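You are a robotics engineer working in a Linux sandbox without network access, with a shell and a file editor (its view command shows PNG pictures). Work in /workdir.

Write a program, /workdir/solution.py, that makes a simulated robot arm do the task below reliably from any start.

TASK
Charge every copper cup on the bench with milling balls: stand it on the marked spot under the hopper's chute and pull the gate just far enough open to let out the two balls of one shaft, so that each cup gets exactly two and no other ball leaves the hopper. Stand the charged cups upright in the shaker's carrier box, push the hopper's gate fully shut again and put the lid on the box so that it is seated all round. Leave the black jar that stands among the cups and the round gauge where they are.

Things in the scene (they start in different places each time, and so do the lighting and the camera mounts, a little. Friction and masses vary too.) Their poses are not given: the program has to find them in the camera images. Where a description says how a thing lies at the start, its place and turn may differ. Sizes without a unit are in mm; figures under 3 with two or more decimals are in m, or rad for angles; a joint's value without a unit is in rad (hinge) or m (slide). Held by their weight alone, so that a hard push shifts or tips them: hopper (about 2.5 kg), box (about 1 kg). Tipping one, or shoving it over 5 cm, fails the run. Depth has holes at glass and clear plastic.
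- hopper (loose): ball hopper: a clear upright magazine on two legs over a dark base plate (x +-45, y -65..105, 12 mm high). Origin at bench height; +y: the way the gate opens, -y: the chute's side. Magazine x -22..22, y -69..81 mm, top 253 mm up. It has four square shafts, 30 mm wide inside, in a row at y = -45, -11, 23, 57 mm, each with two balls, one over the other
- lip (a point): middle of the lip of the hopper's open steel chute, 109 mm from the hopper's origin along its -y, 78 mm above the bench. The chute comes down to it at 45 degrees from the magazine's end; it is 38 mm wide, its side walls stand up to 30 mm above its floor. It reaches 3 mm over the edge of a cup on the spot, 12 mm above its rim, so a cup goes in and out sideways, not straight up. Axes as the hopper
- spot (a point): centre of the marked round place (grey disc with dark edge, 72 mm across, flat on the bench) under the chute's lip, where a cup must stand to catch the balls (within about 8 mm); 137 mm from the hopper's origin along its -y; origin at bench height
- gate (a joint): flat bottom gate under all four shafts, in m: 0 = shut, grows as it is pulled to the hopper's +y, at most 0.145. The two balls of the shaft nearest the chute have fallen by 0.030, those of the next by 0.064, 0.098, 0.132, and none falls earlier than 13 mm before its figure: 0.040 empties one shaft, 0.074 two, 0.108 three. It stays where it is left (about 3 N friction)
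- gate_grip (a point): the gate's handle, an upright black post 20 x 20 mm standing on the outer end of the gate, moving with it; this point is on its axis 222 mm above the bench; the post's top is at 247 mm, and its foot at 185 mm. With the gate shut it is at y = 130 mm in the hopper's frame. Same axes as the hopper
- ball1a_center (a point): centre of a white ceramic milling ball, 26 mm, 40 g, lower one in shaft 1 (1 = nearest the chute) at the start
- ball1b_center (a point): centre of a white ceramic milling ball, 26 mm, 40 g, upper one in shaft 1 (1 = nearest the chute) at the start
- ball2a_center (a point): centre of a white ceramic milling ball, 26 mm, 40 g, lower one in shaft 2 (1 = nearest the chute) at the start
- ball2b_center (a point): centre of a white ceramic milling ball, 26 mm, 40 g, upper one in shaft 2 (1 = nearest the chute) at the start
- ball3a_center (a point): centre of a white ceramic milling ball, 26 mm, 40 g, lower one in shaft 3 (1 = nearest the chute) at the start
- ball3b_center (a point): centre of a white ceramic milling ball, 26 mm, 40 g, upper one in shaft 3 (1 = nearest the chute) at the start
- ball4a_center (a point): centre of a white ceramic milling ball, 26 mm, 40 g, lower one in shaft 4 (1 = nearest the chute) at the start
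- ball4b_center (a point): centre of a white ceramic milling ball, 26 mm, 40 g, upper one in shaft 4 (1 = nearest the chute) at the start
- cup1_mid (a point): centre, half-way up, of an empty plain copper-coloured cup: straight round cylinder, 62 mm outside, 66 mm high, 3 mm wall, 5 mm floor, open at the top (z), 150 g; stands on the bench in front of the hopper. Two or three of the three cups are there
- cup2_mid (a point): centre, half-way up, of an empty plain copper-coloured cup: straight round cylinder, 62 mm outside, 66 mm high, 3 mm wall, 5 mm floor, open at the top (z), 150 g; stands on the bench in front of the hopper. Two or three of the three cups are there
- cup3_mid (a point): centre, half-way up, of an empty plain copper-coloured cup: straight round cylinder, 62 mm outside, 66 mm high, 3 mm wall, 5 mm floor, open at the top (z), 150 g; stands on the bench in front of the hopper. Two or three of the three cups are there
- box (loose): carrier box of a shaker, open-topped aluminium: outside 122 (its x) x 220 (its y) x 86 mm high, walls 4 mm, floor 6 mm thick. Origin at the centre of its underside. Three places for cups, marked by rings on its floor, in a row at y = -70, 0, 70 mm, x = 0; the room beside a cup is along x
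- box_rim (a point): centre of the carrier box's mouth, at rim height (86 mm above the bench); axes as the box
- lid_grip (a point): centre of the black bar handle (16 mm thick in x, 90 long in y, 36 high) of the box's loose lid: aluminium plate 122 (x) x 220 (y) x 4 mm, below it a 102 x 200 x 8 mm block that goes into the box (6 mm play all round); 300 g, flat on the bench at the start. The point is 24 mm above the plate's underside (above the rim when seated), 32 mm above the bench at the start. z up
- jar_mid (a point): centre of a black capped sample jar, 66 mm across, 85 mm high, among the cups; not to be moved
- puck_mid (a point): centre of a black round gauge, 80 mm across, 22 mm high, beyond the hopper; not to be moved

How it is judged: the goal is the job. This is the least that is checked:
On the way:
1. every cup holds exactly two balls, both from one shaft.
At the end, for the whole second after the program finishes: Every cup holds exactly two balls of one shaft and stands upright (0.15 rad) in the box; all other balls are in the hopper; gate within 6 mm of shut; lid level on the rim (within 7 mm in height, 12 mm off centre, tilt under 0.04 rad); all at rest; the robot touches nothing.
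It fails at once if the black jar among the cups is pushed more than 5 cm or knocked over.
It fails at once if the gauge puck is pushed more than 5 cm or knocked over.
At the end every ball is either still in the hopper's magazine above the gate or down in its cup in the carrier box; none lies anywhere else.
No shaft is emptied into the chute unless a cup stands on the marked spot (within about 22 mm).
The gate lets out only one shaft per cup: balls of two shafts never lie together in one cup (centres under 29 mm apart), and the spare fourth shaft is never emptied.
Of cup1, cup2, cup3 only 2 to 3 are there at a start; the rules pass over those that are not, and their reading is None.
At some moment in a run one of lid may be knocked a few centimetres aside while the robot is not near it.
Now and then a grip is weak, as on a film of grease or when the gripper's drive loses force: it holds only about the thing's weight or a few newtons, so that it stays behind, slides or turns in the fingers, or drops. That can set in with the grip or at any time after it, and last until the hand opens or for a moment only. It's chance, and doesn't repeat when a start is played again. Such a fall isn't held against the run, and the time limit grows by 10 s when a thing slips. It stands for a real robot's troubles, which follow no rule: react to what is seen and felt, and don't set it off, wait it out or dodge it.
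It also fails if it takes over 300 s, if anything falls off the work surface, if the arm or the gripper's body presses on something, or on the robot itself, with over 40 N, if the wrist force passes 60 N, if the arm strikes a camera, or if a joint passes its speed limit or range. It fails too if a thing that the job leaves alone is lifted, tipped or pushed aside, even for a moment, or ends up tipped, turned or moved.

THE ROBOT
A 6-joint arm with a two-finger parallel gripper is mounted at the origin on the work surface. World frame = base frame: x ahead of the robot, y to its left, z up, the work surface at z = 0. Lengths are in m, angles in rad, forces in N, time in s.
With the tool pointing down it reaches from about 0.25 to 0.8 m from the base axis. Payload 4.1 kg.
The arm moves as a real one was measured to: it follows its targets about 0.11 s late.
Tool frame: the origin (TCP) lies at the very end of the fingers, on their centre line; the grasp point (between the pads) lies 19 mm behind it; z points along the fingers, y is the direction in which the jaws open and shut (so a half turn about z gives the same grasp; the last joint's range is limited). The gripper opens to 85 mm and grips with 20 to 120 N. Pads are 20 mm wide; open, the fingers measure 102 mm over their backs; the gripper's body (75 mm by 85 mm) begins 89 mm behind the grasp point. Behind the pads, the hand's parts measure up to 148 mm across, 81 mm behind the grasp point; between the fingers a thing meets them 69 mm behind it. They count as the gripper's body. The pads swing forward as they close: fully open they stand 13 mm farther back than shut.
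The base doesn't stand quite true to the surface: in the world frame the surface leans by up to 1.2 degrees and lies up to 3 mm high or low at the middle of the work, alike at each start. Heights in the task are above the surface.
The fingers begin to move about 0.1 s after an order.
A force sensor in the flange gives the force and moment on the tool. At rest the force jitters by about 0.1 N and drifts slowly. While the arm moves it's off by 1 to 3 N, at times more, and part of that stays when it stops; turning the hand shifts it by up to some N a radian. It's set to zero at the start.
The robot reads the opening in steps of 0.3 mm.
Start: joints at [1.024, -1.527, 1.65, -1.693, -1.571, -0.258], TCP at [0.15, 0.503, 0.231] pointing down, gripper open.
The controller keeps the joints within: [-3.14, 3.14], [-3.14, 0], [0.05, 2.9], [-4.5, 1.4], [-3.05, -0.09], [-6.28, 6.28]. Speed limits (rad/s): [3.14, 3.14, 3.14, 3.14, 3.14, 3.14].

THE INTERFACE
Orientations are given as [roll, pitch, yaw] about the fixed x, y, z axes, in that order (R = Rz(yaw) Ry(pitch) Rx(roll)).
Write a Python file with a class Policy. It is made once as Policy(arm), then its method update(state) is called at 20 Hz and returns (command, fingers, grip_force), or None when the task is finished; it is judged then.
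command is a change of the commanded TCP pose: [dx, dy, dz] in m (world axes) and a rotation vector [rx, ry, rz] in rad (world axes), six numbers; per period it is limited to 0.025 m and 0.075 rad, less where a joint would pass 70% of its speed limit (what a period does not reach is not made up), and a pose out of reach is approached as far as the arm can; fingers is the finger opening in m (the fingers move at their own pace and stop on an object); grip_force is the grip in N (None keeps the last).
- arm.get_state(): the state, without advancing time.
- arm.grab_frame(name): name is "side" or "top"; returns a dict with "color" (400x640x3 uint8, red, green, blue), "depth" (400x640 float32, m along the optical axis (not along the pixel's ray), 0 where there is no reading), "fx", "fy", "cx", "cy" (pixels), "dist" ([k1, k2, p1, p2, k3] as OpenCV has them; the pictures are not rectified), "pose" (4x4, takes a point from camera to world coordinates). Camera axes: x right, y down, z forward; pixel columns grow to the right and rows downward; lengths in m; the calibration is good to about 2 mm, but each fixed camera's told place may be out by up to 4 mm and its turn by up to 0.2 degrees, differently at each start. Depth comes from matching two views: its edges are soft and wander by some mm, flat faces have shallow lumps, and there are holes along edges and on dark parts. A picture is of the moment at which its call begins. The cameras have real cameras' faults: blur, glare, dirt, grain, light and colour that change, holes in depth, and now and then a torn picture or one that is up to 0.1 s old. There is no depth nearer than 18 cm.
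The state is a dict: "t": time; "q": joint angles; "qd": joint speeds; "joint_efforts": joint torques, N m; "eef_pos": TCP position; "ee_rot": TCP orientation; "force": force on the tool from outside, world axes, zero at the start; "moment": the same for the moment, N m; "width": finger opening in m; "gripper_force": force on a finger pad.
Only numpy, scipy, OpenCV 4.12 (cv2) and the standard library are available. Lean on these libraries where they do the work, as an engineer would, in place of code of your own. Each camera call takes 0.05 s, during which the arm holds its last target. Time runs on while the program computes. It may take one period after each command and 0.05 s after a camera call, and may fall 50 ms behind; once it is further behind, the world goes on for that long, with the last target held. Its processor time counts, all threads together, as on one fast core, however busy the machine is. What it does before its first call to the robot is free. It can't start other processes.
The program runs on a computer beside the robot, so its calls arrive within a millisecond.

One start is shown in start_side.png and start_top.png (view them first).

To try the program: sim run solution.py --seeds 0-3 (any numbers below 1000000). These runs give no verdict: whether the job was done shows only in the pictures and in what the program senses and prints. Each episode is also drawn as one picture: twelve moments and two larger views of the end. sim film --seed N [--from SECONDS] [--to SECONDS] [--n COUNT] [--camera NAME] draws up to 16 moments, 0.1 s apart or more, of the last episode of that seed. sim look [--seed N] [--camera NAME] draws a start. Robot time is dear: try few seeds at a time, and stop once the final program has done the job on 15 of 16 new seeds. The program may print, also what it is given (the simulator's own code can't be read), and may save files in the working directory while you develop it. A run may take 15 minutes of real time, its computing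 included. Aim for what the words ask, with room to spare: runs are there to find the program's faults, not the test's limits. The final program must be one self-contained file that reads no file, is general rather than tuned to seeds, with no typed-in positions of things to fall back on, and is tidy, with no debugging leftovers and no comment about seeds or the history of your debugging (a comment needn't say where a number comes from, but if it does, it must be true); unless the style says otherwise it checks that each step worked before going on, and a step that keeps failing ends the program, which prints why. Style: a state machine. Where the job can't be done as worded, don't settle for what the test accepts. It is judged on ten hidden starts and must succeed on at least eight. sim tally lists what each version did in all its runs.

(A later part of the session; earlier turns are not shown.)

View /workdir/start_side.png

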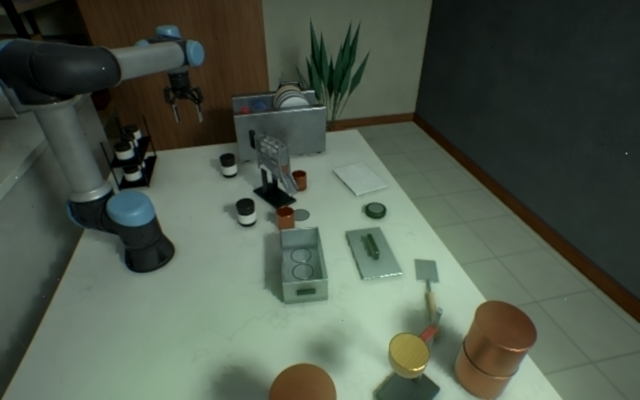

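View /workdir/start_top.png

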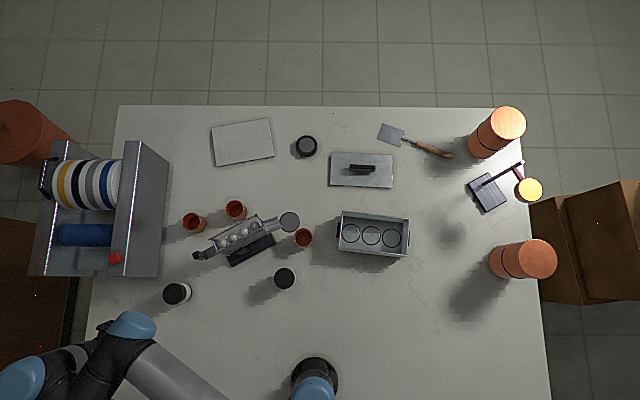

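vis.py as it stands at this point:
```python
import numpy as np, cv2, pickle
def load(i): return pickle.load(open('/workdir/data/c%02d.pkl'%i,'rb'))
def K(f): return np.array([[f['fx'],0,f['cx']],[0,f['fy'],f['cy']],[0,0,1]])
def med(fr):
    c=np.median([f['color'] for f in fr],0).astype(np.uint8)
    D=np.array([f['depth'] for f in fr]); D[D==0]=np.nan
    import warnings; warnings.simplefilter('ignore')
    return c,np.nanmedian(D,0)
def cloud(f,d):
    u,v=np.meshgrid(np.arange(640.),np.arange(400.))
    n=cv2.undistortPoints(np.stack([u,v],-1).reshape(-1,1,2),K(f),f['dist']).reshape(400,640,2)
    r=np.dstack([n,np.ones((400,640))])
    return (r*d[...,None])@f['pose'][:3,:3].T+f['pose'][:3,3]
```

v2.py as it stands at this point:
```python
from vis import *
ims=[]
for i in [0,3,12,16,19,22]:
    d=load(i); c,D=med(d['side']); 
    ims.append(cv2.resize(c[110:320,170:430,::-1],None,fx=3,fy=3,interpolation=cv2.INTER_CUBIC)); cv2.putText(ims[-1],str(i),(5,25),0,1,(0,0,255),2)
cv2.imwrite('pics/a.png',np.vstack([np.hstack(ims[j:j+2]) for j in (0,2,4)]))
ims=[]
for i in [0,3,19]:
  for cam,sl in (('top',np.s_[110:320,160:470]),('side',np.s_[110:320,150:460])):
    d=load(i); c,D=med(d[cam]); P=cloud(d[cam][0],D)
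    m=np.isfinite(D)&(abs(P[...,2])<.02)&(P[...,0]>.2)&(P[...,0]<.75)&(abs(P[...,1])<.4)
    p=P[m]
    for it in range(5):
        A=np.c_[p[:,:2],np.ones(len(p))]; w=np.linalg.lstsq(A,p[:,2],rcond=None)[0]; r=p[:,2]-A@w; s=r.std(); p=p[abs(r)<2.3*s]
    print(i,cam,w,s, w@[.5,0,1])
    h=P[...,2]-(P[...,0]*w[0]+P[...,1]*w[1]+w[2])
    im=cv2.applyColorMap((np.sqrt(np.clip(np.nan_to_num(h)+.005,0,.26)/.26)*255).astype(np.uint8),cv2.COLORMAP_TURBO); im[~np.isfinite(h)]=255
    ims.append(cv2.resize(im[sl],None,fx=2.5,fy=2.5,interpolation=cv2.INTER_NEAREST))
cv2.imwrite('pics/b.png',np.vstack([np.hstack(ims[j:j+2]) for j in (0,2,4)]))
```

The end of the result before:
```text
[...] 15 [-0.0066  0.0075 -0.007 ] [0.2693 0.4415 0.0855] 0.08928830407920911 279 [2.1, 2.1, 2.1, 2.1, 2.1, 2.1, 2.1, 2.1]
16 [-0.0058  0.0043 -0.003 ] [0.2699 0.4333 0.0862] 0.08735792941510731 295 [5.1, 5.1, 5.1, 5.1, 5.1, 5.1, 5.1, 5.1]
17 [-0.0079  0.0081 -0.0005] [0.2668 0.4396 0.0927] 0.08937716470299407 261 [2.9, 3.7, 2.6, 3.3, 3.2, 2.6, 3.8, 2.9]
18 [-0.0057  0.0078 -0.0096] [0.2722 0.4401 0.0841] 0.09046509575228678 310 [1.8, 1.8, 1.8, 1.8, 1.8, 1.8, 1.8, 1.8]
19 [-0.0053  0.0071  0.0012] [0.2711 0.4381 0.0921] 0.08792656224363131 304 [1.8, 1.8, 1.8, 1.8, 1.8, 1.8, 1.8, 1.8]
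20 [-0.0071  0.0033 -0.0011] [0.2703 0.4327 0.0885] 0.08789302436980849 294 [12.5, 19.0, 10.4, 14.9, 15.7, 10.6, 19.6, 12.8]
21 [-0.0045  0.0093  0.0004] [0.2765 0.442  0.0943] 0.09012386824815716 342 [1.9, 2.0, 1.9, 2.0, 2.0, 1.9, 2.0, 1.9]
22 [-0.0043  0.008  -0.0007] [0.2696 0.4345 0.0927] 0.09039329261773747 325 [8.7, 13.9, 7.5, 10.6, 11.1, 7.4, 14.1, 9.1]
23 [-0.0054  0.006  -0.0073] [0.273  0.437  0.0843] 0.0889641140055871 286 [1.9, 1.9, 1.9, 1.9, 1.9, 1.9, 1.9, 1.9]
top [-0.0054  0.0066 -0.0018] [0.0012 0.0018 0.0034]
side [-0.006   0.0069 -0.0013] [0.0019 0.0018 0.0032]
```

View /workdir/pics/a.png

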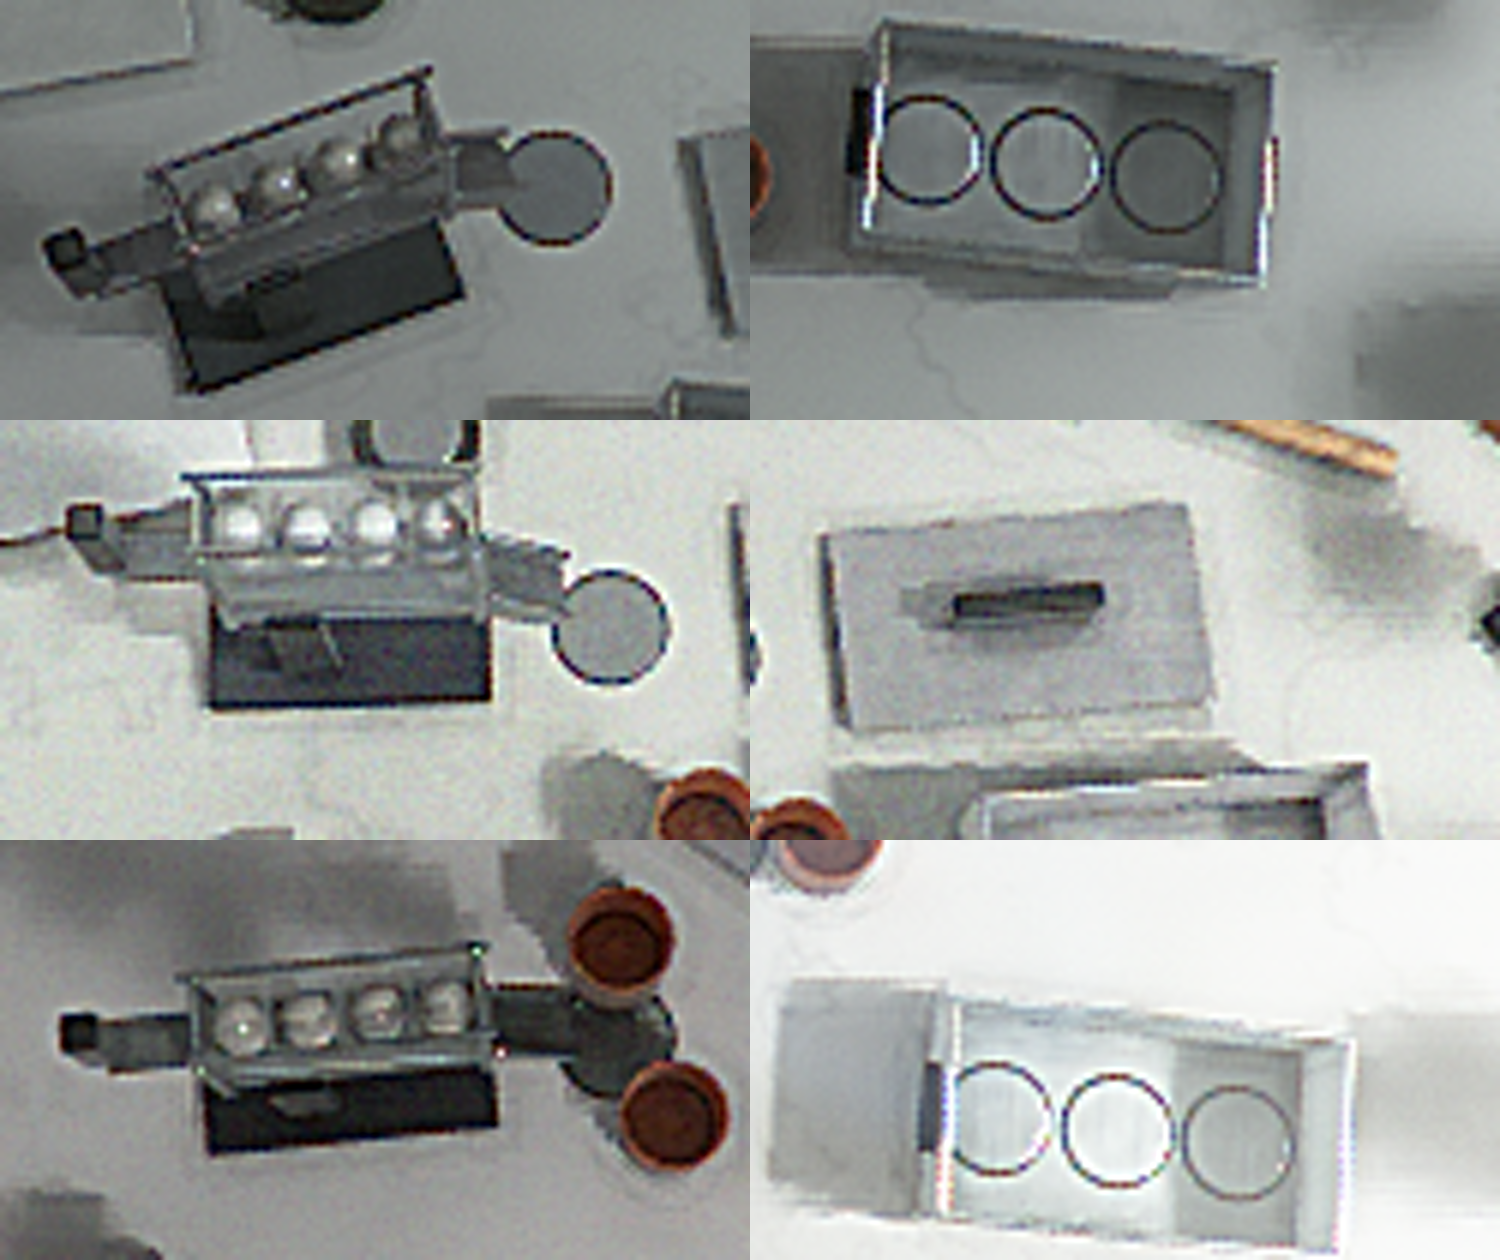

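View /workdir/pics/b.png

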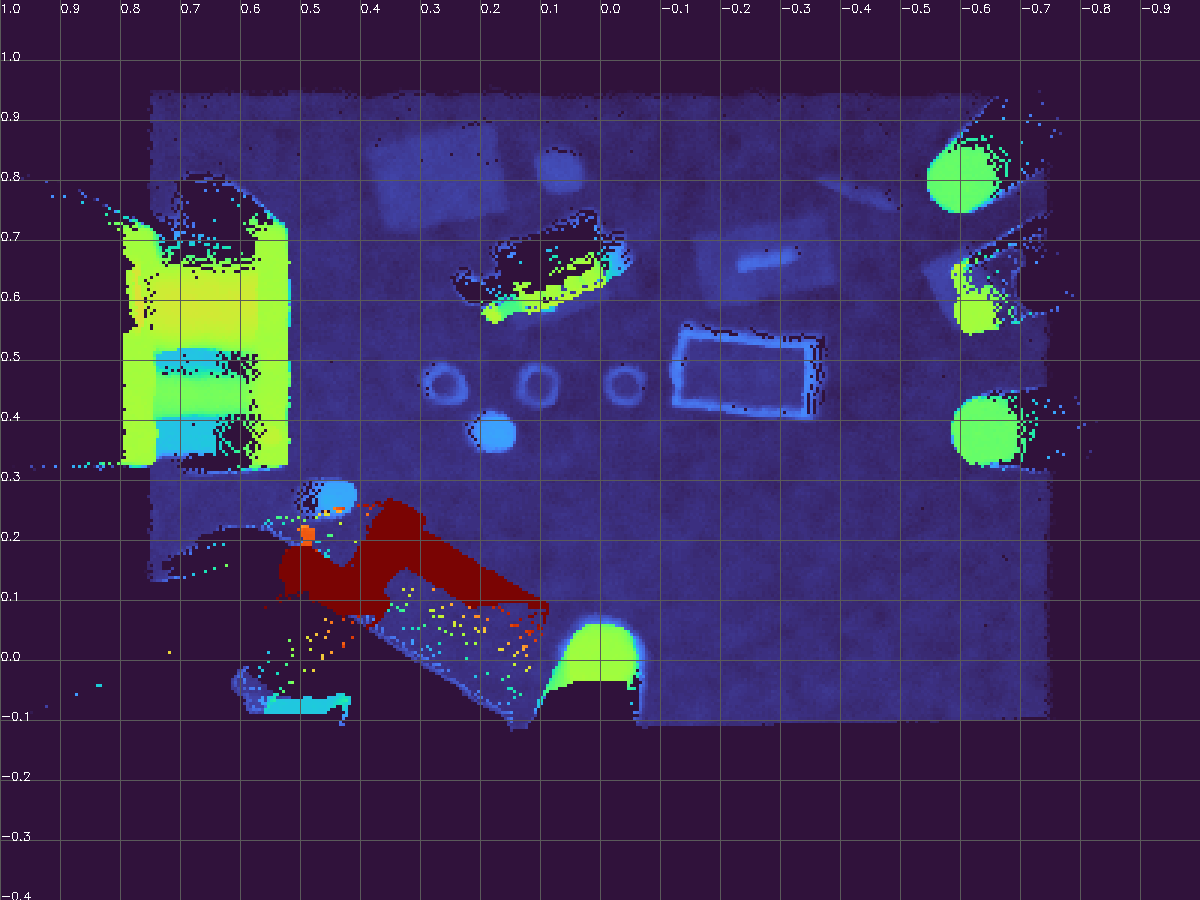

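```bash
cd /workdir; mkdir -p src; cat > src/a_head.py <<'E'
"""Charge the copper cups with milling balls, pack them into the carrier box and close it.

Everything is measured and planned in the bench frame: z = 0 is the bench as the top
camera sees it.  A flat pose is (x, y, yaw).  Lengths are in m, angles in rad.
"""
from dataclasses import dataclass

import cv2
import numpy as np
from scipy import ndimage, optimize, sparse
from scipy.sparse import csgraph
from scipy.spatial.transform import Rotation

cv2.setNumThreads(1)

DT = 0.05
UP = np.array([0.0, 0.0, 1.0])

CUP_R, CUP_H = 0.031, 0.066
SPOT_Y, POST_Y, POST_TOP = -0.137, 0.130, 0.247
SHAFT_Y = (-0.045, -0.011, 0.023, 0.057)
GATE_STOPS = (0.040, 0.074, 0.108)
BOX_HALF, BOX_H, BOX_FLOOR = (0.061, 0.110), 0.086, 0.006
LID_BLOCK, LID_PLATE_TOP, LID_TOP = 0.008, 0.012, 0.050

CELL = 0.004                                 # pitch of the bench maps
MAP_X = np.arange(0.16, 0.92, CELL)
MAP_Y = np.arange(-0.60, 0.62, CELL)
MAP_XY = np.stack(np.meshgrid(MAP_X, MAP_Y, indexing="ij"), -1)


class Trouble(Exception):
    """A step did not work; the text says why."""


def wrap(angle, period=2 * np.pi):
    return (angle + period / 2) % period - period / 2


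def unit(angle):
    return np.array([np.cos(angle), np.sin(angle)])


def to_bench(pose, local):
    """Points (..., 2 or 3) from the frame of a flat pose to the bench frame."""
    out = np.array(local, float)
    c, s = unit(pose[2])
    out[..., :2] = out[..., :2] @ np.array([[c, s], [-s, c]]) + pose[:2]
    return out


def to_local(pose, points):
    out = np.array(points, float)
    c, s = unit(pose[2])
    out[..., :2] = (out[..., :2] - pose[:2]) @ np.array([[c, -s], [s, c]])
    return out


def within(local, half_x, half_y, centre_y=0.0):
    return (np.abs(local[..., 0]) <= half_x) & (np.abs(local[..., 1] - centre_y) <= half_y)


def with_z(xy, z):
    xy = np.asarray(xy, float)
    return np.concatenate([xy, np.broadcast_to(z, xy.shape[:-1])[..., None]], -1)


def distance(a, b):
    return np.linalg.norm(np.asarray(a)[..., :2] - np.asarray(b)[..., :2], axis=-1)

E
cat > src/b_vision.py <<'E'

# ---------------------------------------------------------------- vision

class Camera:
    """The top camera, with the bench frame fitted to its first depth pictures."""

    def __init__(self, frames):
        f = frames[0]
        self.matrix = np.array([[f["fx"], 0, f["cx"]], [0, f["fy"], f["cy"]], [0, 0, 1.0]])
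        self.dist = np.asarray(f["dist"], float)
        rows, cols = f["depth"].shape
        pixels = np.stack(np.meshgrid(np.arange(cols), np.arange(rows)), -1).astype(np.float32)
        rays = cv2.undistortPoints(pixels.reshape(-1, 1, 2), self.matrix, self.dist)
        rays = with_z(rays.reshape(rows, cols, 2), 1.0)
        pose = np.asarray(f["pose"], float)
        cloud = (rays * merge_depth(frames)[..., None])[::3, ::3] @ pose[:3, :3].T + pose[:3, 3]
        slope_x, slope_y, height = self.fit_bench(cloud.reshape(-1, 3))
        self.bench_rot = Rotation.align_vectors([[-slope_x, -slope_y, 1.0]], [UP])[0]
        self.bench_origin = np.array([0.0, 0.0, height])
        turn = self.bench_rot.as_matrix().T @ pose[:3, :3]
        self.eye = self.bench_rot.inv().apply(pose[:3, 3] - self.bench_origin)
        self.rays = (rays @ turn.T).astype(np.float32)
        self.rvec, self.tvec = cv2.Rodrigues(turn.T)[0], -turn.T @ self.eye

    @staticmethod
    def fit_bench(p):
        p = p[(np.abs(p[:, 2]) < 0.025) & (np.abs(p[:, 0] - 0.45) < 0.35) & (np.abs(p[:, 1]) < 0.5)]
        for _ in range(6):
            basis = with_z(p[:, :2], 1.0)
            plane = np.linalg.lstsq(basis, p[:, 2], rcond=None)[0]
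            residual = p[:, 2] - basis @ plane
            p = p[np.abs(residual) < 2.5 * residual.std()]
        return plane

    def project(self, points):
        flat = np.ascontiguousarray(points, float).reshape(-1, 3)
        pixels = cv2.projectPoints(flat, self.rvec, self.tvec, self.matrix, self.dist)[0]
        return pixels.reshape(points.shape[:-1] + (2,))


def merge_depth(frames):
    """Median of the readings that each pixel has; NaN where most pictures have a hole."""
    stack = np.sort(np.array([f["depth"] for f in frames]), 0)
    holes = (stack <= 0).sum(0)
    middle = np.minimum((holes + len(frames)) // 2, len(frames) - 1)
    depth = np.take_along_axis(stack, middle[None], 0)[0]
    return np.where(2 * holes > len(frames), np.nan, depth)


class View:
    """Several pictures merged into brightness, copper and height images."""

    def __init__(self, camera, frames):
        self.camera = camera
        self.points = camera.rays * merge_depth(frames)[..., None] + camera.eye.astype(np.float32)
        self.height = np.nan_to_num(self.points[..., 2], nan=0.0)
        x, y, z = np.moveaxis(self.points, -1, 0)
        self.on_map = (x > MAP_X[0]) & (x < MAP_X[-1]) & (y > MAP_Y[0]) & (y < MAP_Y[-1])
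        bare = self.on_map & (np.abs(z) < 0.005)
        stack = np.array([f["color"] / np.median(f["color"][bare][::20], 0).clip(1) for f in frames], np.float32)
        colour = np.sort(stack, 0)[1:-1].mean(0)
        self.light = np.log(colour.mean(-1) + 0.15)
        red, green, blue = np.moveaxis(colour, -1, 0)
        self.copper = (red - (green + blue) / 2) / (red + (green + blue) / 2 + 0.15)
        self.relief = self.to_map(self.height)
        self.solid = self.height > 0.008

    def to_map(self, image, where=True):
        """Plan view of an image: the largest value that falls into each map cell."""
        keep = self.on_map & where & (self.height < 0.33)
        cells = np.rint((self.points[keep][:, :2] - MAP_XY[0, 0]) / CELL).astype(int)
        plan = np.zeros(MAP_XY.shape[:2], np.float32)
        np.maximum.at(plan, tuple(cells.T), image[keep])
        return plan

    def sample(self, image, points):
        pixels = self.camera.project(points)
        return ndimage.map_coordinates(image, np.moveaxis(pixels[..., ::-1], -1, 0), order=1, mode="nearest")

    def visible(self, points, margin=0.012):
        """Whether nothing higher than each point stands between it and the camera."""
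        return self.sample(self.height, points) < points[..., 2] + margin


@dataclass
class Mark:
    """An outline on a thing: rows of points across it, and the weights that detect it."""
    points: np.ndarray
    weights: tuple
    contrast: float = 0.3
    margin: float = 0.015


DARK_INSIDE = ((-0.003, -0.001, 0.001, 0.003), (-0.5, -0.5, 0.5, 0.5))
BRIGHT_INSIDE = (DARK_INSIDE[0], (0.5, 0.5, -0.5, -0.5))
DARK_LINE = ((-0.0045, -0.0008, 0.0008, 0.0045), (0.5, -0.5, -0.5, 0.5))


def mark(xy, normals, z, profile, **options):
    offsets, weights = profile
    return Mark(with_z(xy[:, None] + normals[:, None] * np.array(offsets)[:, None], z), weights, **options)


def circle(radius, centre_y=0.0, count=48):
    normals = unit(np.linspace(0, 2 * np.pi, count, endpoint=False)).T
    return normals * radius + (0.0, centre_y), normals


def rectangle(half_x, half_y, centre_y=0.0, pitch=0.005):
    xy, normals = [], []
    for normal, half, reach in (((1, 0), half_x, half_y), ((0, 1), half_y, half_x)):
        along = np.linspace(0.003 - reach, reach - 0.003, max(3, int(2 * reach / pitch)))
        for sign in (-1, 1):
            xy.append(sign * half * np.array(normal) + np.outer(along, normal[::-1]))
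            normals.append(np.tile(sign * np.array(normal), (len(along), 1)))
    return np.concatenate(xy) + (0.0, centre_y), np.concatenate(normals)


def prism(outline, low, high, view, pose, profile, **options):
    """Silhouette of an upright prism: its foot on the camera's side, its top on the other."""
    xy, normals = outline
    facing = ((to_local(pose, view.camera.eye[:2]) - xy) * normals).sum(1) > 0
    return mark(xy, normals, np.where(facing, low, high)[:, None], profile, **options)


def fit_marks(view, image, marks, pose, search=0.004, lever=None):
    """Shift a flat pose (and turn it, given a lever arm) until the marks lie on the image.

    Returns the pose and how clearly the marks show there, from 0 to 1."""
    shown = [view.visible(to_bench(pose, m.points), m.margin).all(1) for m in marks]
    points = np.concatenate([m.points[s] for m, s in zip(marks, shown)])
    weights = np.concatenate([np.tile(m.weights, (s.sum(), 1)) / m.contrast for m, s in zip(marks, shown)])
    if len(points) < 8:
        return np.array(pose, float), 0.0

    def moved(step):
        return pose + np.array([step[0], step[1], step[2] / lever if lever else 0.0])

    def cost(step):
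        return -np.tanh((view.sample(image, to_bench(moved(step), points)) * weights).sum(1)).mean()

    size = 3 if lever else 2
    start = optimize.brute(cost, [(-search, search)] * size, Ns=2 * round(search / 0.003) + 1, finish=None)
    simplex = start + np.vstack([np.zeros(size), 0.0012 * np.eye(size)])
    best = optimize.minimize(cost, start, method="Nelder-Mead",
                             options=dict(initial_simplex=simplex, xatol=1e-4, fatol=1e-3, maxfev=120))
    return moved(best.x), -best.fun


def match_shape(plan, shape, reach, yaws):
    """Flat pose at which a weight pattern shape(local xy) best covers a map, and its score."""
    axis = np.arange(-round(reach / CELL), round(reach / CELL) + 1) * CELL
    grid = np.stack(np.meshgrid(axis, axis, indexing="ij"), -1)

    def best_of(yaws, plan, origin):
        found = []
        for yaw in yaws:
            pattern = shape(to_local((0.0, 0.0, yaw), grid)).astype(np.float32)
            score = cv2.filter2D(plan, -1, pattern / pattern.clip(0).sum(), borderType=cv2.BORDER_CONSTANT)
            cell = np.unravel_index(score.argmax(), score.shape)
            found.append((score[cell], np.add(origin, cell), yaw))
        return max(found, key=lambda item: item[0])

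    _, cell, yaw = best_of(yaws, plan.astype(np.float32), (0, 0))
    low, high = (cell - len(axis) // 2 - 6).clip(0), cell + len(axis) // 2 + 7
    window = plan[low[0]:high[0], low[1]:high[1]].astype(np.float32)
    score, cell, yaw = best_of(yaw + np.linspace(-0.7, 0.7, 9) * (yaws[1] - yaws[0]), window, low)
    return np.append(MAP_XY[tuple(cell)], yaw), score


def band(plan, low, high):
    return ((plan > low) & (plan < high)).astype(np.float32)


def find_hopper(view):
    """Flat pose of the hopper, its gate being shut."""
    def top(p):
        return within(p, 0.022, 0.075, 0.006) + 2.0 * within(p, 0.012, 0.030, 0.112) \
            - 0.5 * (within(p, 0.060, 0.150, 0.020) & ~within(p, 0.030, 0.112, 0.036))

    pose, score = match_shape(band(view.relief, 0.170, 0.275), top, 0.18, np.arange(0, 2 * np.pi, np.pi / 18))
    if score < 0.3:
        raise Trouble("the hopper is not to be seen")
    return fit_hopper(view, fit_hopper(view, pose, 0.0, 0.006), 0.0)


def post_mark(view, pose, gate):
    xy, normals = rectangle(0.010, 0.010, POST_Y + gate, pitch=0.002)
    return prism((xy, normals), POST_TOP - 0.010, POST_TOP, view, pose, DARK_INSIDE)


def fit_hopper(view, pose, gate, search=0.003):
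    marks = [prism(rectangle(0.045, 0.085, 0.020), 0.0, 0.012, view, pose, DARK_INSIDE, contrast=0.5, margin=0.02),
             mark(*circle(0.035, SPOT_Y, 72), 0.0, DARK_LINE, margin=0.008)]
    if gate is not None:
        marks.append(post_mark(view, pose, gate))
    return fit_marks(view, view.light, marks, pose, search, lever=0.12)[0]


def find_box(view):
    def walls(p):
        return (within(p, 0.063, 0.112) & ~within(p, 0.054, 0.103)) - 0.15 * within(p, 0.045, 0.094)

    pose, score = match_shape(band(view.relief, 0.035, 0.100), walls, 0.135, np.arange(0, np.pi, np.pi / 30))
    if score < 0.4:
        raise Trouble("the box is not to be seen")
    return fit_box(view, pose, 0.006)[0]


def fit_box(view, pose, search):
    rings = [mark(*circle(RING_R, y), BOX_FLOOR, DARK_LINE) for y in (-0.07, 0.0, 0.07)]
    return fit_marks(view, view.light, rings, pose, search, lever=0.1)


RING_R = 0.033


def find_lid(view):
    """Flat pose of the lid where it lies on the bench."""
    def plate(p):
        return 0.15 * within(p, 0.058, 0.107) + 1.5 * within(p, 0.007, 0.043) \
            - 1.5 * (within(p, 0.055, 0.105) & ~within(p, 0.016, 0.053)) * 0

    smooth = cv2.medianBlur(view.relief, 3)
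    return None


def find_cups(view):
    """Centres of the upright cups."""
E
cat > geo.py <<'E'
from vis import load,med,cloud
exec(open('src/a_head.py').read()+open('src/b_vision.py').read())
import time
np.set_printoptions(precision=4,suppress=True)
PT=[];PS=[];ims=[];RB=[];RS=[]
for i in range(24):
    d=load(i); t=time.process_time(); cam=Camera(d['top'][:5]); v=View(cam,d['top'][:5]); t1=time.process_time(); hp=find_hopper(v);t2=time.process_time(); bx=find_box(v)
    print(i,hp,bx,round(t1-t,2),round(t2-t1,2),round(time.process_time()-t2,2))
    p=to_local(hp,v.points.reshape(-1,3)); PT.append(p[within(p,.06,.17)&(p[:,2]>.016)])
    p=cloud(d['side'][0],med(d['side'])[1]).reshape(-1,3); p=p[np.isfinite(p[:,0])]; p=to_local(hp,cam.bench_rot.inv().apply(p-cam.bench_origin)); PS.append(p[within(p,.05,.17)&(p[:,2]>.016)])
    rs=np.arange(.026,.042,.0005)
    RB.append([np.median(v.sample(v.light,to_bench(bx,with_z(circle(r)[0],.006)))) for r in rs])
    RS.append([np.median(v.sample(v.light,to_bench(hp,with_z(circle(r,SPOT_Y)[0],.0)))) for r in rs])
    im=cv2.resize(med(d['top'])[0][...,::-1],None,fx=4,fy=4,interpolation=cv2.INTER_CUBIC)
    for pts in (with_z(rectangle(.045,.085,.02)[0],.012),with_z(circle(.035,SPOT_Y)[0],0),with_z(rectangle(.01,.01,.13)[0],.247),with_z(rectangle(.022,.075,.006)[0],.253)):
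        for u in cam.project(to_bench(hp,pts)): cv2.circle(im,tuple(np.rint((u+.5)*4-.5).astype(int).tolist()),1,(0,255,255),-1)
    u=(cam.project(to_bench(hp,np.array([0,0,.12])))*4).astype(int); ims.append(im[u[1]-130:u[1]+130,u[0]-250:u[0]+250])
print(np.c_[rs,np.mean(RB,0),np.mean(RS,0)])
cv2.imwrite('pics/a.png',np.vstack([np.hstack(ims[j:j+4]) for j in range(0,24,4)]))
out=[]
for P in (PT,PS):
    P=np.concatenate(P)
    a=np.histogram2d(-P[:,2],P[:,1],bins=(280,340),range=((-.28,0),(-.17,.17)))[0]
    b=np.histogram2d(-P[:,2],P[:,0],bins=(280,120),range=((-.28,0),(-.06,.06)))[0]
    im=cv2.cvtColor(cv2.resize((255-np.clip(np.hstack([a,b])*50,0,255)).astype(np.uint8),None,fx=3,fy=3,interpolation=0),cv2.COLOR_GRAY2BGR)
    for z in range(0,280,20): cv2.line(im,(0,(280-z)*3),(1380,(280-z)*3),(255,150,150)); cv2.putText(im,str(z),(0,(280-z)*3),0,.4,(255,0,0))
    for y in range(-160,170,20): cv2.line(im,((170+y)*3,0),((170+y)*3,840),(255,150,150)); cv2.putText(im,str(y),((170+y)*3,10),0,.4,(255,0,0))
    for y in range(-40,50,20): cv2.line(im,((400+y)*3,0),((400+y)*3,840),(255,150,150)); cv2.putText(im,str(y),((400+y)*3,10),0,.4,(255,0,0))
    out.append(im)
cv2.imwrite('pics/b.png',np.vstack(out))
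E
python3 geo.py
```

View /workdir/pics/a.png

View /workdir/pics/b.png

```text
0 [0.4019 0.5395 4.707 ] [ 0.364  -0.3142 -0.0182] 0.16 0.15 0.1
1 [0.3847 0.5672 4.6531] [ 0.3545 -0.2834  3.0544] 0.13 0.14 0.1
2 [0.3891 0.5428 4.6454] [ 0.3751 -0.2579  0.1207] 0.14 0.13 0.1
3 [0.3885 0.5367 4.6885] [ 0.4734 -0.2372  3.0459] 0.12 0.13 0.1
4 [0.3902 0.5351 4.7019] [ 0.3917 -0.3052  0.0491] 0.12 0.14 0.1
5 [0.3954 0.5595 4.6641] [ 0.4987 -0.2022  3.0196] 0.13 0.14 0.1
6 [0.3822 0.5404 4.6748] [ 0.4447 -0.3737 -0.0313] 0.14 0.14 0.1
7 [0.3845 0.5344 4.6838] [ 0.4321 -0.345   3.0901] 0.13 0.14 0.1
8 [0.4003 0.5406 4.6713] [ 0.403  -0.3019 -0.0618] 0.13 0.14 0.1
9 [0.4032 0.5512 4.7537] [ 0.489  -0.3199  0.0449] 0.13 0.13 0.1
10 [0.3928 0.5403 4.6452] [ 0.3984 -0.2406 -0.0544] 0.14 0.14 0.1
11 [0.3902 0.5486 4.7523] [ 0.377  -0.291  -0.0417] 0.14 0.14 0.1
12 [0.4014 0.5517 4.7591] [ 0.4306 -0.2722  0.0534] 0.12 0.13 0.1
13 [0.3989 0.5496 4.7846] [ 0.4291 -0.2536  0.033 ] 0.13 0.15 0.1
14 [0.376  0.555  4.5899] [ 0.3272 -0.3682  0.0876] 0.13 0.14 0.1
15 [0.3941 0.5636 4.7006] [ 0.4584 -0.383   0.0618] 0.13 0.14 0.1
16 [0.3958 0.5434 4.7739] [ 0.4461 -0.3207  0.076 ] 0.14 0.14 0.1
17 [0.3806 0.5462 4.6658] [ 0.4103 -0.3795  0.1472] 0.13 0.14 0.1
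18 [0.4014 0.5646 4.68  ] [ 0.512  -0.3649  0.1179] 0.14 0.15 0.11
19 [0.392  0.5428 4.6565] [ 0.5412 -0.332   3.0569] 0.14 0.16 0.11
20 [0.3885 0.5404 4.6616] [ 0.3998 -0.4086 -0.0176] 0.14 0.15 0.11
21 [0.3941 0.5487 4.6563] [ 0.3366 -0.2746  3.0708] 0.13 0.15 0.11
22 [0.3867 0.5391 4.674 ] [ 0.5245 -0.3744 -0.0131] 0.14 0.15 0.11
23 [0.3878 0.5423 4.6492] [ 0.5513 -0.3769  0.1302] 0.15 0.15 0.11
[[ 0.026   0.2302 -0.1519]
 [ 0.0265  0.2085 -0.1506]
 [ 0.027   0.1687 -0.1492]
 [ 0.0275  0.0977 -0.1479]
 [ 0.028  -0.0003 -0.1468]
 [ 0.0285 -0.1168 -0.1449]
 [ 0.029  -0.247  -0.1435]
 [ 0.0295 -0.3775 -0.1421]
 [ 0.03   -0.4866 -0.1406]
 [ 0.0305 -0.5658 -0.139 ]
 [ 0.031  -0.5857 -0.1385]
 [ 0.0315 -0.5794 -0.1381]
 [ 0.032  -0.5286 -0.1393]
 [ 0.0325 -0.4476 -0.1398]
 [ 0.033  -0.3317 -0.141 ]
 [ 0.0335 -0.2053 -0.1396]
 [ 0.034  -0.0849 -0.1387]
 [ 0.0345  0.017  -0.1378]
 [ 0.035   0.0896 -0.137 ]
 [ 0.0355  0.1372 -0.1358]
 [ 0.036   0.1603 -0.1343]
 [ 0.0365  0.1707 -0.1333]
 [ 0.037   0.1701 -0.1318]
 [ 0.0375  0.1625 -0.1297]
 [ 0.038   0.1496 -0.1269]
 [ 0.0385  0.1354 -0.1247]
 [ 0.039   0.1212 -0.1219]
 [ 0.0395  0.1114 -0.1197]
 [ 0.04    0.0999 -0.1197]
 [ 0.0405  0.0888 -0.1184]
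 [ 0.041   0.0801 -0.1176]
 [ 0.0415  0.0773 -0.1171]
 [ 0.042   0.0768 -0.1162]]
```

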